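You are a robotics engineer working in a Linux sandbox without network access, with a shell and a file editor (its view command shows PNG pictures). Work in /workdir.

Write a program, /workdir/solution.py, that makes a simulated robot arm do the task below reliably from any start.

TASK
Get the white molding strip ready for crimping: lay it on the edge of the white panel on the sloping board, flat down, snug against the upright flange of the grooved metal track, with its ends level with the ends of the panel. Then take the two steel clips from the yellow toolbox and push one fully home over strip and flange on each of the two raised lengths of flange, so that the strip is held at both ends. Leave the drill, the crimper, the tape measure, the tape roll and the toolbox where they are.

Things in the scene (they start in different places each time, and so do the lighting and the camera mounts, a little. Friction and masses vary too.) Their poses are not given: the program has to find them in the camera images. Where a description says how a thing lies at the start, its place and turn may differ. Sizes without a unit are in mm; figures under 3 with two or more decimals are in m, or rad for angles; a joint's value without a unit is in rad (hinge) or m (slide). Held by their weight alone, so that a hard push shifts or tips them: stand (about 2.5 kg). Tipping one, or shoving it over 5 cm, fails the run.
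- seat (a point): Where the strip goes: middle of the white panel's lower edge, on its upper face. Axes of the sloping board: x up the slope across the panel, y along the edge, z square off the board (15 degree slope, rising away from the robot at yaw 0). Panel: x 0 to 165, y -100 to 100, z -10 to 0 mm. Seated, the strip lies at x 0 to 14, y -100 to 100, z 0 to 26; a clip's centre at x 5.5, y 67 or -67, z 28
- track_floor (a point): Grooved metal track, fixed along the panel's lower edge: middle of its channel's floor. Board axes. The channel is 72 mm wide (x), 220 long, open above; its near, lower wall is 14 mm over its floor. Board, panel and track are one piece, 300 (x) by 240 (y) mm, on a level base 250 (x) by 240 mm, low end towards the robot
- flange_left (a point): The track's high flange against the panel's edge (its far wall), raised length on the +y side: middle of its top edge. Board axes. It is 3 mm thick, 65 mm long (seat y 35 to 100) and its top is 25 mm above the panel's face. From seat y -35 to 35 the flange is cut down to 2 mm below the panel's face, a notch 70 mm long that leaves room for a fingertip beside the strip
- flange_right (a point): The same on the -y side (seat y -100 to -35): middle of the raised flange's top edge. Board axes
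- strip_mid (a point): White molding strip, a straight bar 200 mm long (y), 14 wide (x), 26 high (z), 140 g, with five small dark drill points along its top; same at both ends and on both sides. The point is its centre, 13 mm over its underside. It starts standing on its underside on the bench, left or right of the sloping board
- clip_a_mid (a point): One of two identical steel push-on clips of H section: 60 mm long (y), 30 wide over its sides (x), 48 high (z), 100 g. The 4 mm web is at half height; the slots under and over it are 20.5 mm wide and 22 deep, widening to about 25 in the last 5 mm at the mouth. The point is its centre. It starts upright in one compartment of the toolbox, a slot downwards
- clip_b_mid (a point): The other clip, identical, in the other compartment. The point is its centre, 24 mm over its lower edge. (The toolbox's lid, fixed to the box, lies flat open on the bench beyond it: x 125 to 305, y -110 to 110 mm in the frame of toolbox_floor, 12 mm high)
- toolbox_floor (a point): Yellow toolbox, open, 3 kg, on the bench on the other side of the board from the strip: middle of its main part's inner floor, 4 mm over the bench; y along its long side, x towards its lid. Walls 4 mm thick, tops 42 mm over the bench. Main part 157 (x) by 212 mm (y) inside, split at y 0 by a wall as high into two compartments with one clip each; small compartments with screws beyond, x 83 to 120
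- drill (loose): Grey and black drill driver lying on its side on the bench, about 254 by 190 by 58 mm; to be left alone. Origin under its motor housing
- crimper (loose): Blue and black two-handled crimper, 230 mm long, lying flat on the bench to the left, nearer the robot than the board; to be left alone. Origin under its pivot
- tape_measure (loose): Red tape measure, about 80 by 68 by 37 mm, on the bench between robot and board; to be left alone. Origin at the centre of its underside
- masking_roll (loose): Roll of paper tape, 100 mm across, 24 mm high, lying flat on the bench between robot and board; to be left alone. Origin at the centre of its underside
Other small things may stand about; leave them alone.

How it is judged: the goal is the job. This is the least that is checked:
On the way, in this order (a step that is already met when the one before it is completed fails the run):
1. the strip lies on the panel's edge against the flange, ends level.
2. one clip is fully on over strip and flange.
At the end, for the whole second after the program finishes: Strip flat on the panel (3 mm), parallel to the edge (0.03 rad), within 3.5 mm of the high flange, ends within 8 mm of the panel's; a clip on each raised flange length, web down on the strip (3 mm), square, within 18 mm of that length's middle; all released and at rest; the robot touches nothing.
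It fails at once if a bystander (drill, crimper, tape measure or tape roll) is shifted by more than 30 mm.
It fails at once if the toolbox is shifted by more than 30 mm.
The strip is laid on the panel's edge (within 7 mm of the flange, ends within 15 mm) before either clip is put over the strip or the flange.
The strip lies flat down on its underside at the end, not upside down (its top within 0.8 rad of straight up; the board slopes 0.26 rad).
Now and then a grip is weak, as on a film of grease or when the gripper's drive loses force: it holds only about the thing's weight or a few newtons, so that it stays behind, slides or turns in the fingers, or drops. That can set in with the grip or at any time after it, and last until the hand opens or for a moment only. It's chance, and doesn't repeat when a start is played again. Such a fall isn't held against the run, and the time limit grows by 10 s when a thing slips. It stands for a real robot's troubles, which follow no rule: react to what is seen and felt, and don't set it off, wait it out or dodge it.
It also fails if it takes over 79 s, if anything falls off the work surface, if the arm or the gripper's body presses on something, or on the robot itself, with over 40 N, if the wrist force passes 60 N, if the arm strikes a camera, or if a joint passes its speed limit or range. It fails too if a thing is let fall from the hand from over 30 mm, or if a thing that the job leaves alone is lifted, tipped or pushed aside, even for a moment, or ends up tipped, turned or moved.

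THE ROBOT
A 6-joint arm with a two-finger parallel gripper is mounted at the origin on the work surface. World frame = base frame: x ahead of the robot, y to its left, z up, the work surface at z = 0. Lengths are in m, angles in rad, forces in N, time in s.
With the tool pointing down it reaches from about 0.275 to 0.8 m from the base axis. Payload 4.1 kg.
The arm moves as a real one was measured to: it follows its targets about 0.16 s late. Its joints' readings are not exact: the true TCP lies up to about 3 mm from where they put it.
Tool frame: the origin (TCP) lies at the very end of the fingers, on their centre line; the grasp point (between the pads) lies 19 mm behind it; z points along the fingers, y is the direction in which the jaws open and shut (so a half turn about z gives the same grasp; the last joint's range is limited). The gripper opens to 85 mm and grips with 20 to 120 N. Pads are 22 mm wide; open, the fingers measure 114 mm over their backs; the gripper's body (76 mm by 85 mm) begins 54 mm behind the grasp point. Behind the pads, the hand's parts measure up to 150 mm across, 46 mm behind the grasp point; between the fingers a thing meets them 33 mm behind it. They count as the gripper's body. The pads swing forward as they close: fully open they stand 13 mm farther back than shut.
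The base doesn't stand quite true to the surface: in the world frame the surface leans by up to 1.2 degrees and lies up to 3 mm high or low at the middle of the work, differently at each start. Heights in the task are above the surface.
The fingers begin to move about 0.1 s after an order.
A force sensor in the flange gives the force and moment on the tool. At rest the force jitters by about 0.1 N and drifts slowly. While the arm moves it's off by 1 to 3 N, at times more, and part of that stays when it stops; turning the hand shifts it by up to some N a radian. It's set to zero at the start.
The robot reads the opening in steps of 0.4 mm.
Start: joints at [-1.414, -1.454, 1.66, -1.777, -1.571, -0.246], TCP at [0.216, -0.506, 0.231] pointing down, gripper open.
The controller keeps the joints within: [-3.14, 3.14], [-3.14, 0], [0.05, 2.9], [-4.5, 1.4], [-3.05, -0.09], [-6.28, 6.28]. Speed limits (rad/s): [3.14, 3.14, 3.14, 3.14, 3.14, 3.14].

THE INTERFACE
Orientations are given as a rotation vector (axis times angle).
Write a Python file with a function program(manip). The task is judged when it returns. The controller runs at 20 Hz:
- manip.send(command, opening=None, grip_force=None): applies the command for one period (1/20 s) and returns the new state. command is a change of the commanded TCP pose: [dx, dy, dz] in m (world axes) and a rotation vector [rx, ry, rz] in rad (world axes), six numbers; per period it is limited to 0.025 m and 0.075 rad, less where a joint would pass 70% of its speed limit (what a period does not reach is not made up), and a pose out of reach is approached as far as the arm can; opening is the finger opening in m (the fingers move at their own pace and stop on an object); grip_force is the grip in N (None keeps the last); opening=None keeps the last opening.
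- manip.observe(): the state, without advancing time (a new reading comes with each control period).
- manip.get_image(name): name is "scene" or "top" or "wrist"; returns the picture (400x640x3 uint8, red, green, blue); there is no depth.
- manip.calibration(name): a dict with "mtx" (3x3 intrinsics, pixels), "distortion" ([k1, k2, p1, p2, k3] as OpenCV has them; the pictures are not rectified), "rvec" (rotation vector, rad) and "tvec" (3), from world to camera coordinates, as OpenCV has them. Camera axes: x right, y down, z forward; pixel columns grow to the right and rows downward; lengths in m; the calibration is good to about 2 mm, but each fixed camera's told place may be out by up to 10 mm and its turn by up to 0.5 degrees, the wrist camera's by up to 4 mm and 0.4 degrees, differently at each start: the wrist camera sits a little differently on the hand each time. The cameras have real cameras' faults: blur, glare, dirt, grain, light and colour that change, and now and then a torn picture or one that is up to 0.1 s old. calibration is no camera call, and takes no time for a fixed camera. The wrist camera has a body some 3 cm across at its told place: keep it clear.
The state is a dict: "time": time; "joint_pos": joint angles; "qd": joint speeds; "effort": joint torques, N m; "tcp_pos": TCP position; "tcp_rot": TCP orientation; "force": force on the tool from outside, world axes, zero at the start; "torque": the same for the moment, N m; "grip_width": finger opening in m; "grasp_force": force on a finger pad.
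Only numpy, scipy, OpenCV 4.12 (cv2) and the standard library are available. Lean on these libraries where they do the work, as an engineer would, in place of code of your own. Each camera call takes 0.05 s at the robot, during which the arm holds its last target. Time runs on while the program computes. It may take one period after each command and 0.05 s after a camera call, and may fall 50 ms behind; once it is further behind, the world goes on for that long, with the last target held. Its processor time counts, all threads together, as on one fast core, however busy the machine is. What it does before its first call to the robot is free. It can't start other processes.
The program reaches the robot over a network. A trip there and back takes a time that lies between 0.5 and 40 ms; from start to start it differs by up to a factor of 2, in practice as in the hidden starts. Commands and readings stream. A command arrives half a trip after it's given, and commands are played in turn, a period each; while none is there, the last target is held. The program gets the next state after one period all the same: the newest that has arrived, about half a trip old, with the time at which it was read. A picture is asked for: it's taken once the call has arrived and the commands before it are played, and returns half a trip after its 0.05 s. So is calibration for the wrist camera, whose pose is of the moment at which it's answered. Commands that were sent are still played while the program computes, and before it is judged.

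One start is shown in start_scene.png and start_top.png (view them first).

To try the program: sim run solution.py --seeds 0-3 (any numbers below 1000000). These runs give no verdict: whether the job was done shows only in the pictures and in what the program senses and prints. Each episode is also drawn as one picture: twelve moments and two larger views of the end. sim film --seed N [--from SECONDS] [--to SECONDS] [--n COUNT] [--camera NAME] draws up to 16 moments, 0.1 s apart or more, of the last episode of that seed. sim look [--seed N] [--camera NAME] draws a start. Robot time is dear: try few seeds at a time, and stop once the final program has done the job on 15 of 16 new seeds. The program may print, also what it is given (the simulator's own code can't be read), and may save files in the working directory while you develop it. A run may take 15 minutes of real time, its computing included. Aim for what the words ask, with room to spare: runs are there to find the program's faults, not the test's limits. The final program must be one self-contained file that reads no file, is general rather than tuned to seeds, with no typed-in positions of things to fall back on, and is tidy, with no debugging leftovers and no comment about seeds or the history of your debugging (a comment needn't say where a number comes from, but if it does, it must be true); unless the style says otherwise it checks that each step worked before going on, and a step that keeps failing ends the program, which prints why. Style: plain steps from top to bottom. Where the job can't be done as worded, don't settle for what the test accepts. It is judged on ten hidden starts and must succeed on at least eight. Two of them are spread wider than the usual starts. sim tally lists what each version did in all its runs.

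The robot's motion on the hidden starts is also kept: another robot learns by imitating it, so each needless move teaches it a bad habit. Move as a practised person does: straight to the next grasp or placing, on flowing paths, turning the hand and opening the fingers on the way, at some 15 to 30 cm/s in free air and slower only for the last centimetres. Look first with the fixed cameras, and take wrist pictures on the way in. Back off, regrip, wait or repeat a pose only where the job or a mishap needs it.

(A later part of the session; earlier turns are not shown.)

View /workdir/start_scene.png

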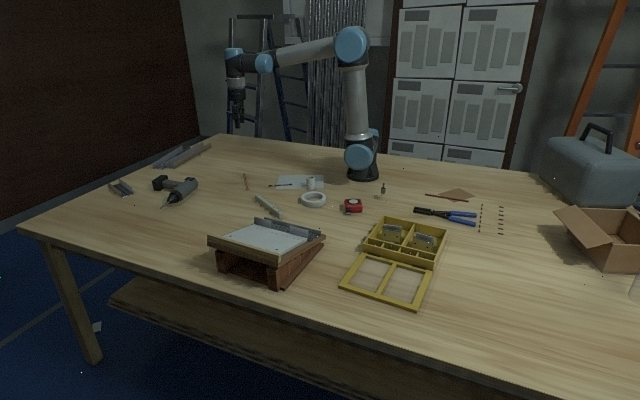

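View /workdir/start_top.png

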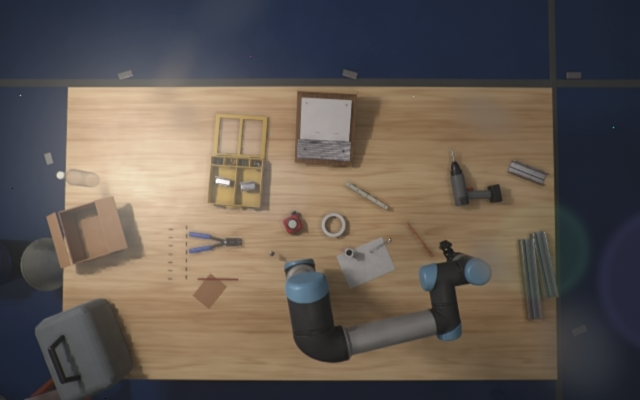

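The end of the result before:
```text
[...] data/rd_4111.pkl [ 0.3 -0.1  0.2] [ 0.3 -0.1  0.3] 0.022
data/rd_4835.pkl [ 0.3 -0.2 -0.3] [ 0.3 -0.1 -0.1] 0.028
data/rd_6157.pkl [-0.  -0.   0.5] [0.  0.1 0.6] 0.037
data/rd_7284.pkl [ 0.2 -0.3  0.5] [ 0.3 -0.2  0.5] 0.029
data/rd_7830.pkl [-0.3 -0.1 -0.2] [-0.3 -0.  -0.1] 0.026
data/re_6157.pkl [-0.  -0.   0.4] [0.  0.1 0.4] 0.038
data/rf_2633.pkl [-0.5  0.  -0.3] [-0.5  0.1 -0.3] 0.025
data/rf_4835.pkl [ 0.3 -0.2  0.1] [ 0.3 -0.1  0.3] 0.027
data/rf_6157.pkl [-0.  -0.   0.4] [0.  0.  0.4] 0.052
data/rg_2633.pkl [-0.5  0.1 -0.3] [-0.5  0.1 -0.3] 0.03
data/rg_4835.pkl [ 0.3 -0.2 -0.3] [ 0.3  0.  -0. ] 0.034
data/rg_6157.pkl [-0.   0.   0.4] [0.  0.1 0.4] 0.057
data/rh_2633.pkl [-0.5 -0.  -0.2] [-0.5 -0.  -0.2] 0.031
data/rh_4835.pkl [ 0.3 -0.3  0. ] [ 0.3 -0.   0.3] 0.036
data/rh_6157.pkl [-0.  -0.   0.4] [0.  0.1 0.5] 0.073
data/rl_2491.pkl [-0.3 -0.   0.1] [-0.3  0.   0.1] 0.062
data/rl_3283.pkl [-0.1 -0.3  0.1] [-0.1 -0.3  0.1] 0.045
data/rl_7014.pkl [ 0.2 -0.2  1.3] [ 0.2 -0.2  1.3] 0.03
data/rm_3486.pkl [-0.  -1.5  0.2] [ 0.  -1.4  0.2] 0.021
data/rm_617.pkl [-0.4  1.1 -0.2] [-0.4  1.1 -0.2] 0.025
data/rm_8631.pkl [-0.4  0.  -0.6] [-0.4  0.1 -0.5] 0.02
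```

```bash
cd /workdir && cat solution.py
```

```bash
cd /workdir && sim run solution.py --seeds 200 && sim run solution.py --seeds 207; cat ends.py
```

```text
"""Lay the molding strip against the track's flange and push a clip over each of its ends.

The fixed cameras give rough places, a wrist picture on the way in gives the exact ones, and
the last millimetres are done by feel. Poses are 4x4 matrices in metres; part dimensions and
offsets are written in mm.
"""
from collections import deque, namedtuple
from itertools import islice, product

import cv2
import numpy as np

cv2.setNumThreads(1)
MM = 1e-3
PERIOD = 0.05
ATTEMPTS = 5
SLOPE = np.radians(15)


class Failure(Exception):
    """A step cannot be completed."""


class Slip(Exception):
    """The part is not, or no longer, between the fingers."""


# ---------------------------------------------------------------------------- geometry

inv = np.linalg.inv


def rot(v):
    return cv2.Rodrigues(np.asarray(v, float))[0]


def rotvec(R):
    return cv2.Rodrigues(np.ascontiguousarray(R))[0].ravel()


def pose(p=(0, 0, 0), R=np.eye(3)):
    T = np.eye(4)
    T[:3, :3], T[:3, 3] = R, p
    return T


def shift(x=0.0, y=0.0, z=0.0):
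    """A translation in mm."""
    return pose(np.array([x, y, z]) * MM)


def turn(x=0.0, y=0.0, z=0.0):
    return pose(R=rot([x, y, z]))


def twist(d):
    return pose(d[:3], rot(d[3:]))


def apply(T, P):
    return P @ T[:3, :3].T + T[:3, 3]


def offset(frame, T):
    """Place (mm) and rotation vector of T in the given frame."""
    D = inv(frame) @ T
    return D[:3, 3] / MM, rotvec(D[:3, :3])


def between(A, B, u):
    return pose(A[:3, 3] + u * (B[:3, 3] - A[:3, 3]), rot(u * rotvec(B[:3, :3] @ A[:3, :3].T)) @ A[:3, :3])


def resting(surface, T, height):
    """T set down on a surface with its origin `height` mm over it."""
    D = inv(surface) @ T
    return surface @ pose([D[0, 3], D[1, 3], height * MM], rot([0, 0, np.arctan2(-D[0, 1], D[1, 1])]))


def sloping(T):
    return T[2, 2] < np.cos(SLOPE / 2)


SEAT = shift(z=69) @ turn(y=-SLOPE)                   # the seat in the frame of the bench under it
HAND = pose(R=[[0, -1, 0], [-1, 0, 0], [0, 0, -1]])   # fingers down, jaws along a frame's x; its own inverse


# ---------------------------------------------------------------------------- models
# An edge model is an array of rows (point, tangent). Seen from above, the lighter side of
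# an edge is on the left of its tangent.

def line(a, b, n):
    a, b = np.array(a, float), np.array(b, float)
    u = (np.arange(n)[:, None] + 0.5) / n
    return np.hstack([(a + u * (b - a)) * MM, np.tile((b - a) / np.linalg.norm(b - a), (n, 1))])


def dot(centre, radius):
    a = np.arange(8) * np.pi / 4
    rim = np.array(centre) + radius * np.c_[np.cos(a), np.sin(a), 0 * a]
    return np.c_[rim * MM, np.sin(a), -np.cos(a), 0 * a]


def outline(x, y, z, nx, ny):
    return np.vstack([line([x, -y, z], [x, y, z], ny), line([x, y, z], [-x, y, z], nx),
                      line([-x, y, z], [-x, -y, z], ny), line([-x, -y, z], [x, -y, z], nx)])


def probes(edges, left, right):
    """Pairs of points, the given mm to the lighter and the darker side of each edge point."""
    across = np.cross([0, 0, 1], edges[:, 3:]) * MM
    return np.stack([edges[:, :3] + left * across, edges[:, :3] - right * across], 1)


# A cue is a set of probe pairs whose contrast in a colour map counts up to `full`. Its kind says what is
# wanted: the first probes "lighter", an "edge" that is lighter on either side, or a "plain" surface.
Cue = namedtuple("Cue", "colour pairs full kind", defaults=["lighter"])


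def any_edges(lines):
    return [Cue("white", probes(edge[::2], 2, 2), 0.2, "edge") for edge in lines]


def plain(x, y, z):
    return Cue("white", probes(np.vstack([outline(x, y, z, 3, 4), outline(x / 2, y / 2, z, 2, 2)]), 2, 2), 0.4, "plain")


FINGERTIPS = np.vstack([line([9, -42.75, -13], [-9, -42.75, -13], 10),
                        line([-9, 42.75, -13], [9, 42.75, -13], 10),
                        line([11, -48.75, -13], [11, -43.75, -13], 6),
                        line([11, 43.75, -13], [11, 48.75, -13], 6)])

PANEL_RIM = np.vstack([line([20, -100, 0], [165, -100, 0], 20), line([165, -100, 0], [165, 100, 0], 24),
                       line([165, 100, 0], [20, 100, 0], 20)])
PENCIL_LINE = np.vstack([line([29.3, -95, 0], [29.3, 95, 0], 16), line([30.7, 95, 0], [30.7, -95, 0], 16)])
SCREWS = np.vstack([dot([145, y, 0.5], 4) for y in (-80, 80)])
TRACK_RIM = line([-77.7, 100, 7], [-77.7, -100, 7], 20)
PANEL = np.vstack([PANEL_RIM, PENCIL_LINE, SCREWS])
BOARD = np.vstack([PANEL, TRACK_RIM, line([-100, -110, -10], [-100, 110, -10], 10)])

STRIP_RIM = outline(7, 100, 13, 4, 20)
DRILL_POINTS = np.vstack([dot([0, y, 13], 2.2) for y in (-85, -45, 0, 45, 85)])
DRILL_PROBES = probes(DRILL_POINTS[::2], 2.5, 2.2)

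CLIP_WALLS = [line([14.3, -30, 24], [14.3, 30, 24], 12), line([-14.3, 30, 24], [-14.3, -30, 24], 12)]
CLIP_WEB_ENDS = [line([9, 30, 2], [-9, 30, 2], 8), line([-9, -30, 2], [9, -30, 2], 8)]
CLIP_LIPS = [line([i * 10.25, j * 30, 19], [i * 13.5, j * 30, 24], 3) for i, j in product((1, -1), (1, -1))]

# The upper plate of a clip that lies on its side, with x along its length.
PLATE_SIDES = np.split(outline(30, 24, 15, 8, 8), 4)
PLATE_HOLES = [dot([x, 0, 15], 2.7) for x in (-20, 20)]
PLATE_CUES = [plain(13, 15, 15)] + [Cue("white", probes(hole, 3, 2.7), 0.25) for hole in PLATE_HOLES]

# What the fixed cameras look for, in frames on the bench.
LID = outline(90, 110, 12, 5, 4) + [215 * MM, 0, 0, 0, 0, 0]
FAR_TOOLBOX = [Cue("yellow", np.vstack([probes(LID, 10, 14), probes(LID, 10, -40),
                                        probes(outline(82, 110, 30, 4, 5)[5:], 10, 30)]), 0.12)]
FAR_BOARD = [Cue("pale", apply(SEAT, probes(np.vstack([PANEL_RIM, TRACK_RIM[::2]])[::2], 9, 9)), 0.12)]
FAR_STRIP = [Cue(colour, probes(outline(7, 100, 20, 2, 9), 7, 15), 0.12) for colour in ("pale", "white")]

# width: across the jaws; grip, hover: the TCP's height over the centre to grip it and to look at it;
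# clutter: the score that other things reach in a wide search
Part = namedtuple("Part", "name width length height opening grip hover clutter edges cues_on_bench cues_on_board")
STRIP = Part("strip", 14, 200, 26, 40, -6, 90, 0.78, DRILL_POINTS,
             [Cue("white", np.vstack([probes(STRIP_RIM[::2], 3, 4), DRILL_PROBES]), 0.25)],
             [Cue("white", DRILL_PROBES, 0.25), plain(3.5, 70, 13)])
CLIP = Part("clip", 30, 60, 48, 52, -3, 75, 0.74, np.vstack(CLIP_WALLS + CLIP_WEB_ENDS + CLIP_LIPS),
            [Cue("pale", probes(e, 5, 4), 0.35) for e in CLIP_WALLS + [np.vstack(CLIP_WEB_ENDS)]],
            any_edges(CLIP_WALLS + CLIP_WEB_ENDS) + [plain(5, 20, 2)])
TOPPLED_CLIP = Part("clip", 60, 48, 30, 74, -8, 90, 0.6, np.vstack(PLATE_SIDES + PLATE_HOLES),
                    PLATE_CUES + [Cue("pale", probes(np.vstack(PLATE_SIDES)[::2], 6, 10), 0.25)],
                    PLATE_CUES + any_edges(PLATE_SIDES))


# ---------------------------------------------------------------------------- vision

class View:
    """One picture with its camera model and the colour maps used to find things."""

    def __init__(self, image, calibration, tcp=None, mount=None):
        self.tcp = tcp
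        self.K, self.distortion = calibration["mtx"], calibration["distortion"]
        self.world = pose(calibration["tvec"], rot(calibration["rvec"])) if tcp is None else inv(tcp @ mount)
        r, g, b = cv2.split(cv2.GaussianBlur(image.astype(np.float32), (0, 0), 0.9))
        log_r, log_g, log_b, log_least = (cv2.log(c + 10) for c in (r, g, b, cv2.min(cv2.min(r, g), b)))
        # Intensities locate edges exactly; their logarithms compare areas in any light.
        self.maps = {"red": r, "blue": b, "steel": b - r,
                     "white": log_least, "pale": log_b - log_r, "yellow": log_g - log_b}

    def project(self, P):
        Q = apply(self.world, P)
        z = np.maximum(Q[..., 2], 1e-3)
        x, y = Q[..., 0] / z, Q[..., 1] / z
        r = np.minimum(x * x + y * y, 1.5)
        k1, k2, p1, p2, k3 = self.distortion
        g = 1 + r * (k1 + r * (k2 + r * k3))
        u = x * g + 2 * p1 * x * y + p2 * (r + 2 * x * x)
        v = y * g + 2 * p2 * x * y + p1 * (r + 2 * y * y)
        return np.stack([self.K[0, 0] * u + self.K[0, 2], self.K[1, 1] * v + self.K[1, 2]], -1)

    def sample(self, colour, uv):
        return cv2.remap(self.maps[colour], uv.astype(np.float32), None, cv2.INTER_LINEAR,
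                         borderMode=cv2.BORDER_REPLICATE)

    def edge_pixels(self, edges, T):
        """Pixels of a model's edge points at T, and the unit normals towards their lighter side."""
        uv = self.project(apply(T, edges[:, :3]))
        t = self.project(apply(T, edges[:, :3] + 1e-4 * edges[:, 3:])) - uv
        return uv, np.c_[t[:, 1], -t[:, 0]] / np.linalg.norm(t, axis=1, keepdims=True)

    def clear_of_hand(self, points):
        """Which points a wrist picture shows beside and beyond the gripper."""
        u, v = np.moveaxis(self.project(points), -1, 0)
        return (np.abs(u - 320) < 320) & (v > 0) & (v < np.clip(205 + 0.6 * np.abs(u - 345), 235, 400))


def sweep(view, cue, frame, xs, ys, yaws):
    """A cue's score, at most 1, for each [yaw, x, y] in the frame's plane."""
    pairs, pitch = cue.pairs, xs[1] - xs[0]
    m = int(np.linalg.norm(pairs[..., :2], axis=-1).max() / pitch) + 2
    X, Y = np.meshgrid(xs[0] + pitch * np.arange(-m, len(xs) + m),
                       ys[0] + pitch * np.arange(-m, len(ys) + m), indexing="ij")
    levels = np.round(pairs[..., 2] / (2 * pitch)).astype(int)
    windows = {}
    for k in np.unique(levels):     # a plan view for each height, in which moving a probe is a shift
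        plane = apply(frame, np.dstack([X, Y, np.full_like(X, pairs[..., 2][levels == k].mean())]))
        plan = view.sample(cue.colour, view.project(plane)) / cue.full
        windows[k] = np.lib.stride_tricks.sliding_window_view(plan, (len(xs), len(ys)))
    cells = np.stack([np.round((pairs @ rot([0, 0, a]).T)[..., :2] / pitch).astype(int) + m for a in yaws], -1)
    contrasts = (np.clip(windows[level_a][a[0], a[1]] - windows[level_b][b[0], b[1]], -1, 1)
                 for (a, b), (level_a, level_b) in zip(cells, levels))
    if cue.kind == "plain":
        return np.minimum(1.3 - 3 * sum(map(np.abs, contrasts)) / len(pairs), 1)
    score = sum(contrasts) / len(pairs)
    return np.abs(score) if cue.kind == "edge" else score


def locate(views, name, cues, xs, ys, yaws):
    """Bench pose of a thing in the top view, backed by the scene view, which may disagree by some mm."""
    xs, ys = np.arange(*xs, 4 * MM), np.arange(*ys, 4 * MM)
    top, side = (sum(sweep(view, cue, np.eye(4), xs, ys, yaws) for cue in cues) for view in views)
    score = top + 0.7 * np.stack([cv2.dilate(s, np.ones((7, 7))) for s in side])
    score = cv2.blur(score.transpose(1, 2, 0), (3, 3)) / len(cues)
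    if score.max() < 0.5:
        raise Failure(f"the fixed cameras do not show the {name}")
    i, j, k = np.unravel_index(score.argmax(), score.shape)
    return pose([xs[i], ys[j], 0], rot([0, 0, yaws[k]]))


def search(view, cues, guess, reach, swing, allowed=None):
    """The pose within reach (mm) and swing (rad) of a guess that best shows all the cues, and its score."""
    grid = np.arange(-reach, reach + 1, 2) * MM
    step = 2.5 * MM / max(np.abs(cue.pairs[..., :2]).max() for cue in cues)
    yaws = np.arange(-round(swing / step), round(swing / step) + 1) * step
    scores = np.stack([sweep(view, cue, guess, grid, grid, yaws) for cue in cues])
    score = (scores.mean(0) + scores.min(0)) / 2
    if allowed:
        X, Y = np.meshgrid(grid, grid, indexing="ij")
        score *= allowed(apply(guess, np.dstack([X, Y, 0 * X])))
    k, i, j = np.unravel_index(score.argmax(), score.shape)
    return guess @ pose([grid[i], grid[j], 0], rot([0, 0, yaws[k]])), score.max()


def fit(view, colour, edges, guess, place, angle, reaches=(8, 5, 3, 3), signed=True):
    """Fit an edge model to a picture; returns the pose and the share of edge points that agree.

    place (mm) and angle (rad) are the guess's standard deviations about its own axes. Each
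    round looks for the edges within its reach (pixels) and takes a robust Gauss-Newton step.
    """
    sigma = np.r_[np.broadcast_to(place, 3) * MM, np.broadcast_to(angle, 3)]
    d, i = np.zeros(6), np.arange(len(edges))
    for r in reaches:
        uv, n = view.edge_pixels(edges, guess @ twist(d))
        profile = view.sample(colour, uv[:, None] + np.arange(-r - 2, r + 3)[:, None] * n[:, None])
        slope = (profile[:, 2:] - profile[:, :-2]) / 2
        slope = slope if signed else np.abs(slope)
        before, here, after = slope[:, :-2], slope[:, 1:-1], slope[:, 2:]
        peak = (here >= before) & (here > after) & (here > 0.8)
        k = (here * peak * np.exp(-0.5 * (np.arange(-r, r + 1) / r) ** 2)).argmax(1)
        seen = (uv > 3).all(1) & (uv < [636, 396]).all(1)
        found = peak[i, k] & seen
        a, b, c = before[i, k], here[i, k], after[i, k]
        error = np.where(found, k - r + 0.5 * (a - c) / np.minimum(a - 2 * b + c, -1e-6), 0)
        J = np.stack([((view.project(apply(guess @ twist(d + 1e-5 * h), edges[:, :3])) - uv) * n).sum(1) / 1e-5
                      for h in np.eye(6)], 1)
        change = np.zeros(6)
        for scale in (r / 1.5, r / 2, r / 3, r / 3):
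            weighted = J.T * found / (1 + ((error - J @ change) / scale) ** 2) ** 2
            change = np.linalg.solve(weighted @ J + np.diag(sigma ** -2), weighted @ error - d / sigma ** 2)
        d += change
    agree = found & (np.abs(error - J @ change) < 1.5)
    return guess @ twist(d), agree.sum() / max(seen.sum(), len(edges) / 3, 1)


def best(results):
    """The (pose, score, ...) with the highest score."""
    return max(results, key=lambda result: result[1])


def see_board(view, guess, known):
    """Pose of the seat in a wrist picture, or None. `known`: the guess is from an earlier one."""
    def visible(edges, T):
        return edges[view.clear_of_hand(apply(T, edges[:, :3]))]

    if known:
        board, quality = fit(view, "blue", visible(BOARD, guess), guess, 2, [0.002, 0.002, 0.004], (6, 4, 3, 3))
        if quality > 0.6:
            return board

    # The track has many parallel edges, so the panel is fitted first, at the board's nominal slope.
    cues = [Cue("white", probes(visible(PANEL_RIM[::2], guess), 3, 3), 0.5),
            Cue("pale", probes(visible(np.vstack([PANEL_RIM[20:44:3], TRACK_RIM[::2]]), guess), 3, 3), 0.3)]
    fits = []
    for height in (0, -4, 4, -8, 8, -12, 12, -16, 16):
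        start = resting(np.eye(4), guess, guess[2, 3] / MM + height) @ turn(y=-SLOPE)
        T, _ = search(view, cues, start, 34, 0.12)
        T, _ = fit(view, "blue", visible(PANEL, T), T, 6, [0.004, 0.001, 0.05], (12, 8, 5, 3))
        T, quality = fit(view, "blue", visible(BOARD, T), T, 3, [0.01, 0.008, 0.02], (6, 4, 3, 3))
        lean = np.arccos(min((T @ inv(SEAT))[2, 2], 1))
        fits.append((T, quality - 10 * max(lean - 0.03, 0)))
        if fits[-1][1] > 0.8:
            break
< truncated lines 323-433 >
...ard.direction > guard.limit:
                    self.halt()
                    return guard
        return None

    def halt(self):
        """Take back the travel that the trailing arm has not made yet."""
        self.targets.extend([pose(self.state["tcp_pos"], self.command[:3, :3])] * SMOOTHING)
        self.wait(1)
        self.forces.extend([self.forces[-1]] * len(self.forces))

    def wait(self, periods):
        for _ in range(periods):
            self.step(self.target())

    def grip(self, part):
        self.opening = 0.0
        for _ in range(20):
            width = self.state["grip_width"]
            self.wait(1)
            if self.state["grasp_force"] > GRIP_FORCE / 2 and abs(self.state["grip_width"] - width) < 0.5 * MM:
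                break
        if abs(self.state["grip_width"] / MM - part.width) > 4:
            raise Slip(f"the fingers did not close on the {part.name}")
        self.held = part

    def release(self, part):
        self.held, self.opening = None, part.opening * MM
        for _ in range(12):
            self.wait(1)
            if self.state["grip_width"] > (part.opening - 6) * MM:
                break


# ---------------------------------------------------------------------------- the scene

class Scene:
    """What is known of the bench and the things on it, starting from the fixed cameras."""

    def __init__(self, manip):
        views = [View(manip.get_image(name), manip.calibration(name)) for name in ("top", "scene")]
        stand = locate(views, "board", FAR_BOARD, (0.33, 0.8), (-0.3, 0.3), np.arange(-12, 13) * 0.05)
        self.box = locate(views, "toolbox", FAR_TOOLBOX, (0.25, 0.75), (-0.62, 0.62), np.arange(-15, 16) * 0.06)
        y = stand[1, 3]
        self.box_side = np.sign(self.box[1, 3] - y)
        ys = (-0.65, y - 0.15) if self.box_side > 0 else (y + 0.15, 0.65)
        strip = locate(views, "strip", FAR_STRIP, (0.25, 0.78), ys, np.arange(-22, 23) * 0.07)
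        self.strip = strip @ shift(z=STRIP.height / 2)
        self.board, self.bench = stand @ SEAT, np.eye(4)
        self.top = views[0]
        self.ignored = []       # places where the part being fetched is not to be looked for

    def measure_board(self, robot, view, known=True):
        """The board's pose in a wrist picture, which is retaken at rest if it is of no use."""
        for _ in range(ATTEMPTS):
            board = see_board(view, self.board, known)
            if board is not None:
                return board
            robot.wait(SMOOTHING)
            view = robot.look()
        raise Failure("the wrist camera does not show the panel")

    def set_board(self, board):
        """Take over a measured board. With the strip's start, it gives the bench's height and lean."""
        self.box = pose(board[:3, 3] - self.board[:3, 3]) @ self.box    # it was seen with much the same error
        stand = board @ inv(SEAT)
        _, y, z = offset(stand, self.strip)[0]
        self.bench = stand @ turn(x=0.6 * (z - STRIP.height / 2) / y)
        self.board = board

    def compartment(self, side):
        """Where to expect the clip on one side of the toolbox's middle wall."""
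        return resting(self.bench, self.box @ shift(y=54 * side), 4 + CLIP.height / 2)

    def clear_spot(self):
        """The barest patch of bench beside the board, on the side away from the toolbox."""
        X, Y = np.meshgrid(np.arange(-90, 91, 5), -self.box_side * np.arange(-70, 171, 5))
        patch = np.dstack([X, Y, 0 * X]) * MM       # the ground that a hand leaning outwards covers
        spots = [pose([x, self.board[1, 3] - self.box_side * y, 0])
                 for x, y in product(np.arange(0.42, 0.62, 0.03), (0.23, 0.27, 0.31))]
        clutter = [self.top.sample("pale", self.top.project(apply(T, patch))).std() for T in spots]
        return resting(self.bench, spots[np.argmin(clutter)], 0)

    def over_board(self, points, margin=0):
        x, y, _ = np.moveaxis(apply(SEAT @ inv(self.board), points), -1, 0) / MM
        return (np.abs(x - 50) < 150 + margin) & (np.abs(y) < 120 + margin)

    def not_ignored(self, points):
        return np.all([np.linalg.norm(points[..., :2] - T[:2, 3], axis=-1) > 32 * MM for T in self.ignored], 0)

    def headroom(self, a, b, part):
        """Lowest height (m) for the TCP, with or without a part, on the way from a to b."""
        reach, hang = (part.length / 2, part.height / 2 + part.grip) if part else (20, 0)
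        path = np.linspace(a[:3, 3], b[:3, 3], 30)
        x = apply(SEAT @ inv(self.board), path[self.over_board(path, reach + 10)])[:, 0] / MM
        rise = np.tan(SLOPE) * np.clip(x + 0.7 * reach, 0, 200).max(initial=0)
        return self.board[2, 3] + (rise + hang + 52) * MM


# ---------------------------------------------------------------------------- steps

def travel(robot, scene, goal):
    """Back out along the fingers as far as is needed, then cross over to a goal or just behind it."""
    start = robot.target()
    if robot.held or np.linalg.norm(goal[:2, 3] - start[:2, 3]) > 40 * MM:
        level = scene.headroom(start, goal, robot.held)
        lifted, goal = (T @ pose([0, 0, max(level - T[2, 3], 0) / T[2, 2]]) for T in (start, goal))
        if lifted[2, 3] > start[2, 3]:
            robot.move(lifted)
    robot.move(goal)


def approach(robot, scene, frame, height):
    """Come in to `height` mm over a frame, and take a wrist picture while sinking slowly along its z."""
    travel(robot, scene, frame @ shift(z=height + 30) @ HAND)
    robot.move(frame @ shift(z=height + 12) @ HAND, 0.18)
    robot.move(frame @ shift(z=height) @ HAND, CAREFUL)
    return robot.look()


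def look_around(robot, scene, part, spot):
    """Yield (posture, rough pose) for likely sightings of a lost part, from pictures taken high over a spot."""
    for y in (45, 160, -70):
        centre = resting(scene.bench, pose(spot[:3, 3], scene.board[:3, :3]), 0) @ shift(y=y - 45)
        vantage = centre @ shift(0, 45, 230) @ HAND
        radius = np.linalg.norm(vantage[:2, 3])
        vantage[:2, 3] *= np.clip(radius, 0.35, 0.72) / radius
        travel(robot, scene, vantage)
        robot.wait(SMOOTHING + LAG)
        view = robot.look()

        sightings = []
        for posture, surface in product([STRIP] if part is STRIP else [CLIP, TOPPLED_CLIP], [scene.bench, scene.board]):
            def allowed(points):
                return (view.clear_of_hand(points) & scene.not_ignored(points)
                        & (scene.over_board(points) == sloping(surface)))

            guess = resting(surface, centre, posture.height / 2 + 2)
            rough, score = search_part(view, posture, guess, 150, np.pi / 2, allowed)
            sightings.append((rough, score - posture.clutter, posture))
        for rough, margin, posture in sorted(sightings, key=lambda sighting: -sighting[1])[:2]:
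            if margin > 0:
                yield posture, rough


def find(robot, scene, part, guess, lost):
    """Come in over the part; returns its posture and pose. If `lost`, the guess is only where it fell from."""
    def sightings():
        if not lost:
            yield part, guess
        yield from look_around(robot, scene, part, guess)

    for posture, rough in sightings():
        robot.opening = posture.opening * MM
        view = approach(robot, scene, rough, posture.hover)
        found = see_part(view, posture, rough, scene.not_ignored)
        if found is None:
            robot.wait(SMOOTHING)
            found = see_part(robot.look(), posture, rough, scene.not_ignored)
        if found is not None:
            return posture, found
    raise Failure(f"the {part.name} is not seen, or has fallen over in a way that cannot be put right")


def pick(robot, part, found, speed, lean=0.0):
    """Go down on a part and grip it, with the hand leaning about the jaws' axis."""
    frame = found @ turn(x=lean)
    robot.move(frame @ shift(z=part.height / 2 + 18) @ HAND, 0.07 if lean else 0.15)
    if robot.move(frame @ shift(z=part.grip) @ HAND, speed, [Guard(-found[:3, 2], 10)], stop=True):
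        robot.move(robot.target() @ shift(z=-4), CAREFUL, stop=True)
    robot.grip(part)


def place_in_hand(part, view):
    """The part's offset (y, z in mm) from the TCP, and whether it still sits as it was gripped."""
    hand = view.tcp @ HAND
    seen, quality = between_jaws(view, part, hand @ shift(z=-part.grip))
    _, y, z = offset(hand, seen)[0]
    if quality < 0.5:
        return 0, -part.grip, False
    return y, z, abs(y) < 5 and abs(z + part.grip) < 5


def press_down(robot, frame, lowest):
    """Feel down along the frame's z until the part bears firmly. Returns whether it does."""
    x, y, _ = offset(frame, robot.target())[0]
    return bool(robot.move(frame @ shift(x, y, lowest) @ HAND, FEEL, [Guard(-frame[:3, 2], 6)], stop=True))


def stand_up(robot, scene, found):
    """Take a toppled clip by its ends and roll it upright onto the bench. Returns its pose there."""
    side = scene.box_side       # the hand leans away from the board to set the clip down
    pick(robot, TOPPLED_CLIP, found, CAREFUL, lean=-0.42 * side)
    spot = scene.clear_spot()
    hand = shift(z=27) @ turn(x=0.92 * side) @ shift(z=TOPPLED_CLIP.grip) @ HAND
    travel(robot, scene, spot @ shift(z=110) @ hand)
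    robot.move(spot @ shift(z=14) @ hand, 0.18)
    robot.move(spot @ shift(z=-12) @ hand, 2 * FEEL, [Guard(-spot[:3, 2], 4)], stop=True)
    robot.release(TOPPLED_CLIP)
    robot.move(spot @ shift(z=45) @ hand @ shift(z=-50), 0.2)
    return spot @ shift(z=CLIP.height / 2) @ turn(z=np.pi / 2)


def lay_strip(robot, scene):
    """Put the held strip on the seat. Returns None if it is seated, else where to look for it."""
    gap = 3.5
    view = approach(robot, scene, scene.board @ shift(STRIP.width / 2 + gap), 60)
    scene.set_board(scene.measure_board(robot, view, known=False))
    y, z, as_gripped = place_in_hand(STRIP, view)
    hand = scene.board @ shift(STRIP.width / 2, -y, STRIP.height / 2 - z)
    panel, flange = Guard(-hand[:3, 2], 7), Guard(-hand[:3, 0], 3)

    # Lower it a little uphill of the flange, ease it over until it touches, then set it down.
    if as_gripped:
        robot.move(hand @ shift(gap, 0, 32) @ HAND, NEAR)
    touched = (robot.move(hand @ shift(gap, 0, 7) @ HAND, 0.07 if as_gripped else CAREFUL, [panel])
               or robot.move(hand @ shift(-1.5, 0, 1) @ HAND, 1.5 * FEEL, [panel, flange], stop=True))
    if touched is panel:
        press_down(robot, hand, -3)
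        robot.move(robot.target() @ shift(z=-2), FEEL, stop=True)
    height = offset(hand, robot.target())[0][2]
    if touched is not flange:
        robot.move(hand @ shift(-4, 0, height) @ HAND, FEEL, [flange], stop=True)
    press_down(robot, hand, min(height - 4, -4))
    robot.release(STRIP)

    for _ in range(2):
        view = robot.look()
        scene.set_board(scene.measure_board(robot, view))
        seat = scene.board @ shift(STRIP.width / 2, 0, STRIP.height / 2)
        strip, quality = between_jaws(view, STRIP, seat)
        (x, y, z), (_, _, skew) = offset(seat, strip)
        if quality > 0.5 and abs(x) < 1.8 and abs(y) < 4 and abs(z) < 4 and abs(skew) < 0.015:
            scene.set_board(scene.board @ shift(z=z))       # the seated strip shows the seat's height best
            return None
        robot.wait(LAG)
    return seat


def press_on_clip(robot, home):
    """Press on a released clip's top with the fingertips. Returns whether it is as low as a seated one."""
    top = home @ shift(z=CLIP.height / 2)
    robot.move(top @ shift(z=28) @ HAND, NEAR)
    robot.opening = 20 * MM
    robot.wait(SMOOTHING)
    robot.move(top @ shift(z=4) @ HAND, 0.02, [Guard(-top[:3, 2], 8)])
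    return press_down(robot, top, -6) and abs(offset(top, robot.tcp())[0][2] + 1) < 3


def push_clip(robot, scene, station):
    """Push the held clip home at y = station. Returns None if it is on, else where to look for it."""
    view = approach(robot, scene, scene.board @ shift(5.5, station), 68)
    board = scene.measure_board(robot, view)
    scene.board = board @ shift(z=offset(board, scene.board)[0][2])     # it may have slid, but not sunk
    y, z, as_gripped = place_in_hand(robot.held, view)
    home = scene.board @ shift(5.5, station, 28)
    hand = home @ shift(0, -np.clip(y, -10, 10), -min(z, 7))
    snag = Guard(-home[:3, 2], 8)

    if as_gripped:
        robot.move(hand @ shift(z=28) @ HAND, 0.06, [snag])
    robot.move(hand @ shift(z=5) @ HAND, 0.04 if as_gripped else 0.02, [snag])
    firm = press_down(robot, hand, -8)
    felt_home = as_gripped and firm and -6 < offset(hand, robot.tcp())[0][2] < 4
    robot.release(CLIP)
    return None if felt_home or press_on_clip(robot, home) else home


def install(robot, scene, part, guess, put):
    """Fetch a part and put it in place, starting over from wherever it ends up if that goes wrong."""
    lost = False
    for attempt in range(ATTEMPTS):
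        posture, found = find(robot, scene, part, guess, lost)
        if part is STRIP and attempt == 0:
            scene.strip = found
        try:
            if posture is TOPPLED_CLIP:
                print("The clip lies on its side: standing it up.")
                guess, lost = stand_up(robot, scene, found), False
                continue
            if part is CLIP and sloping(found):     # keep the fingertips above the strip and the flange
                posture = CLIP._replace(grip=8)
            pick(robot, posture, found, NEAR if attempt == 0 else CAREFUL)
            guess, lost = put(), False
            if guess is None:
                robot.move(robot.target() @ shift(z=-50), 0.2)
                return
            print(f"The {part.name} is not in place: taking it again.")
        except Slip as slip:
            print(f"Trying again: {slip}.")
            lost = posture is TOPPLED_CLIP or np.linalg.norm(robot.tcp()[:2, 3] - found[:2, 3]) > 15 * MM
            guess = robot.tcp() if lost else found
            robot.release(posture)
    raise Failure(f"the {part.name} is still not in place after {ATTEMPTS} tries")


def program(manip):
    robot = Robot(manip)
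    try:
        robot.calibrate_camera()
        scene = Scene(manip)

        install(robot, scene, STRIP, scene.strip, lambda: lay_strip(robot, scene))

        # The flange farther from the toolbox comes first, so that no clip is carried over the other.
        far, near = -scene.box_side, scene.box_side
        scene.ignored = [scene.compartment(near)]
        install(robot, scene, CLIP, scene.compartment(far), lambda: push_clip(robot, scene, 67 * far))
        scene.ignored = [scene.board @ shift(5.5, 67 * far, 28)]
        install(robot, scene, CLIP, scene.compartment(near), lambda: push_clip(robot, scene, 67 * near))

        print("Done: the strip is seated and both clips are on.")
    except Failure as failure:
        print(f"Stopped: {failure}.")
    robot.held = None
    robot.wait(SMOOTHING + LAG)
```

```text
seed 200: ran (32.6 s, 0.39 s of it while the program computed)
  peaks (forces smoothed over 0.04 s; joint_speed as a share of its limit): {'wrist_N': 11.58, 'joint_speed': 0.31}
  printed:
    Trying again: the clip slipped out of the fingers.
    Done: the strip is seated and both clips are on.
seed 200 drawn, picture: /workdir/pics/film_110_200.png
1 run
seed 207: ran (30.47 s, 0.47 s of it while the program computed)
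  peaks (forces smoothed over 0.04 s; joint_speed as a share of its limit): {'wrist_N': 14.24, 'joint_speed': 0.3}
  printed:
    Done: the strip is seated and both clips are on.
seed 207 drawn, picture: /workdir/pics/film_111_207.png
1 run
import sys,cv2,numpy as np
o=[]
for f in sys.argv[2:]:
    im=cv2.imread(f)[675:1125,:600].copy();cv2.putText(im,f[10:-4],(5,440),0,.7,(0,0,255),2);o.append(im[:,60:520])
while len(o)%4:o.append(0*o[0])
cv2.imwrite(sys.argv[1],np.vstack([np.hstack(o[i:i+4]) for i in range(0,len(o),4)]))
```

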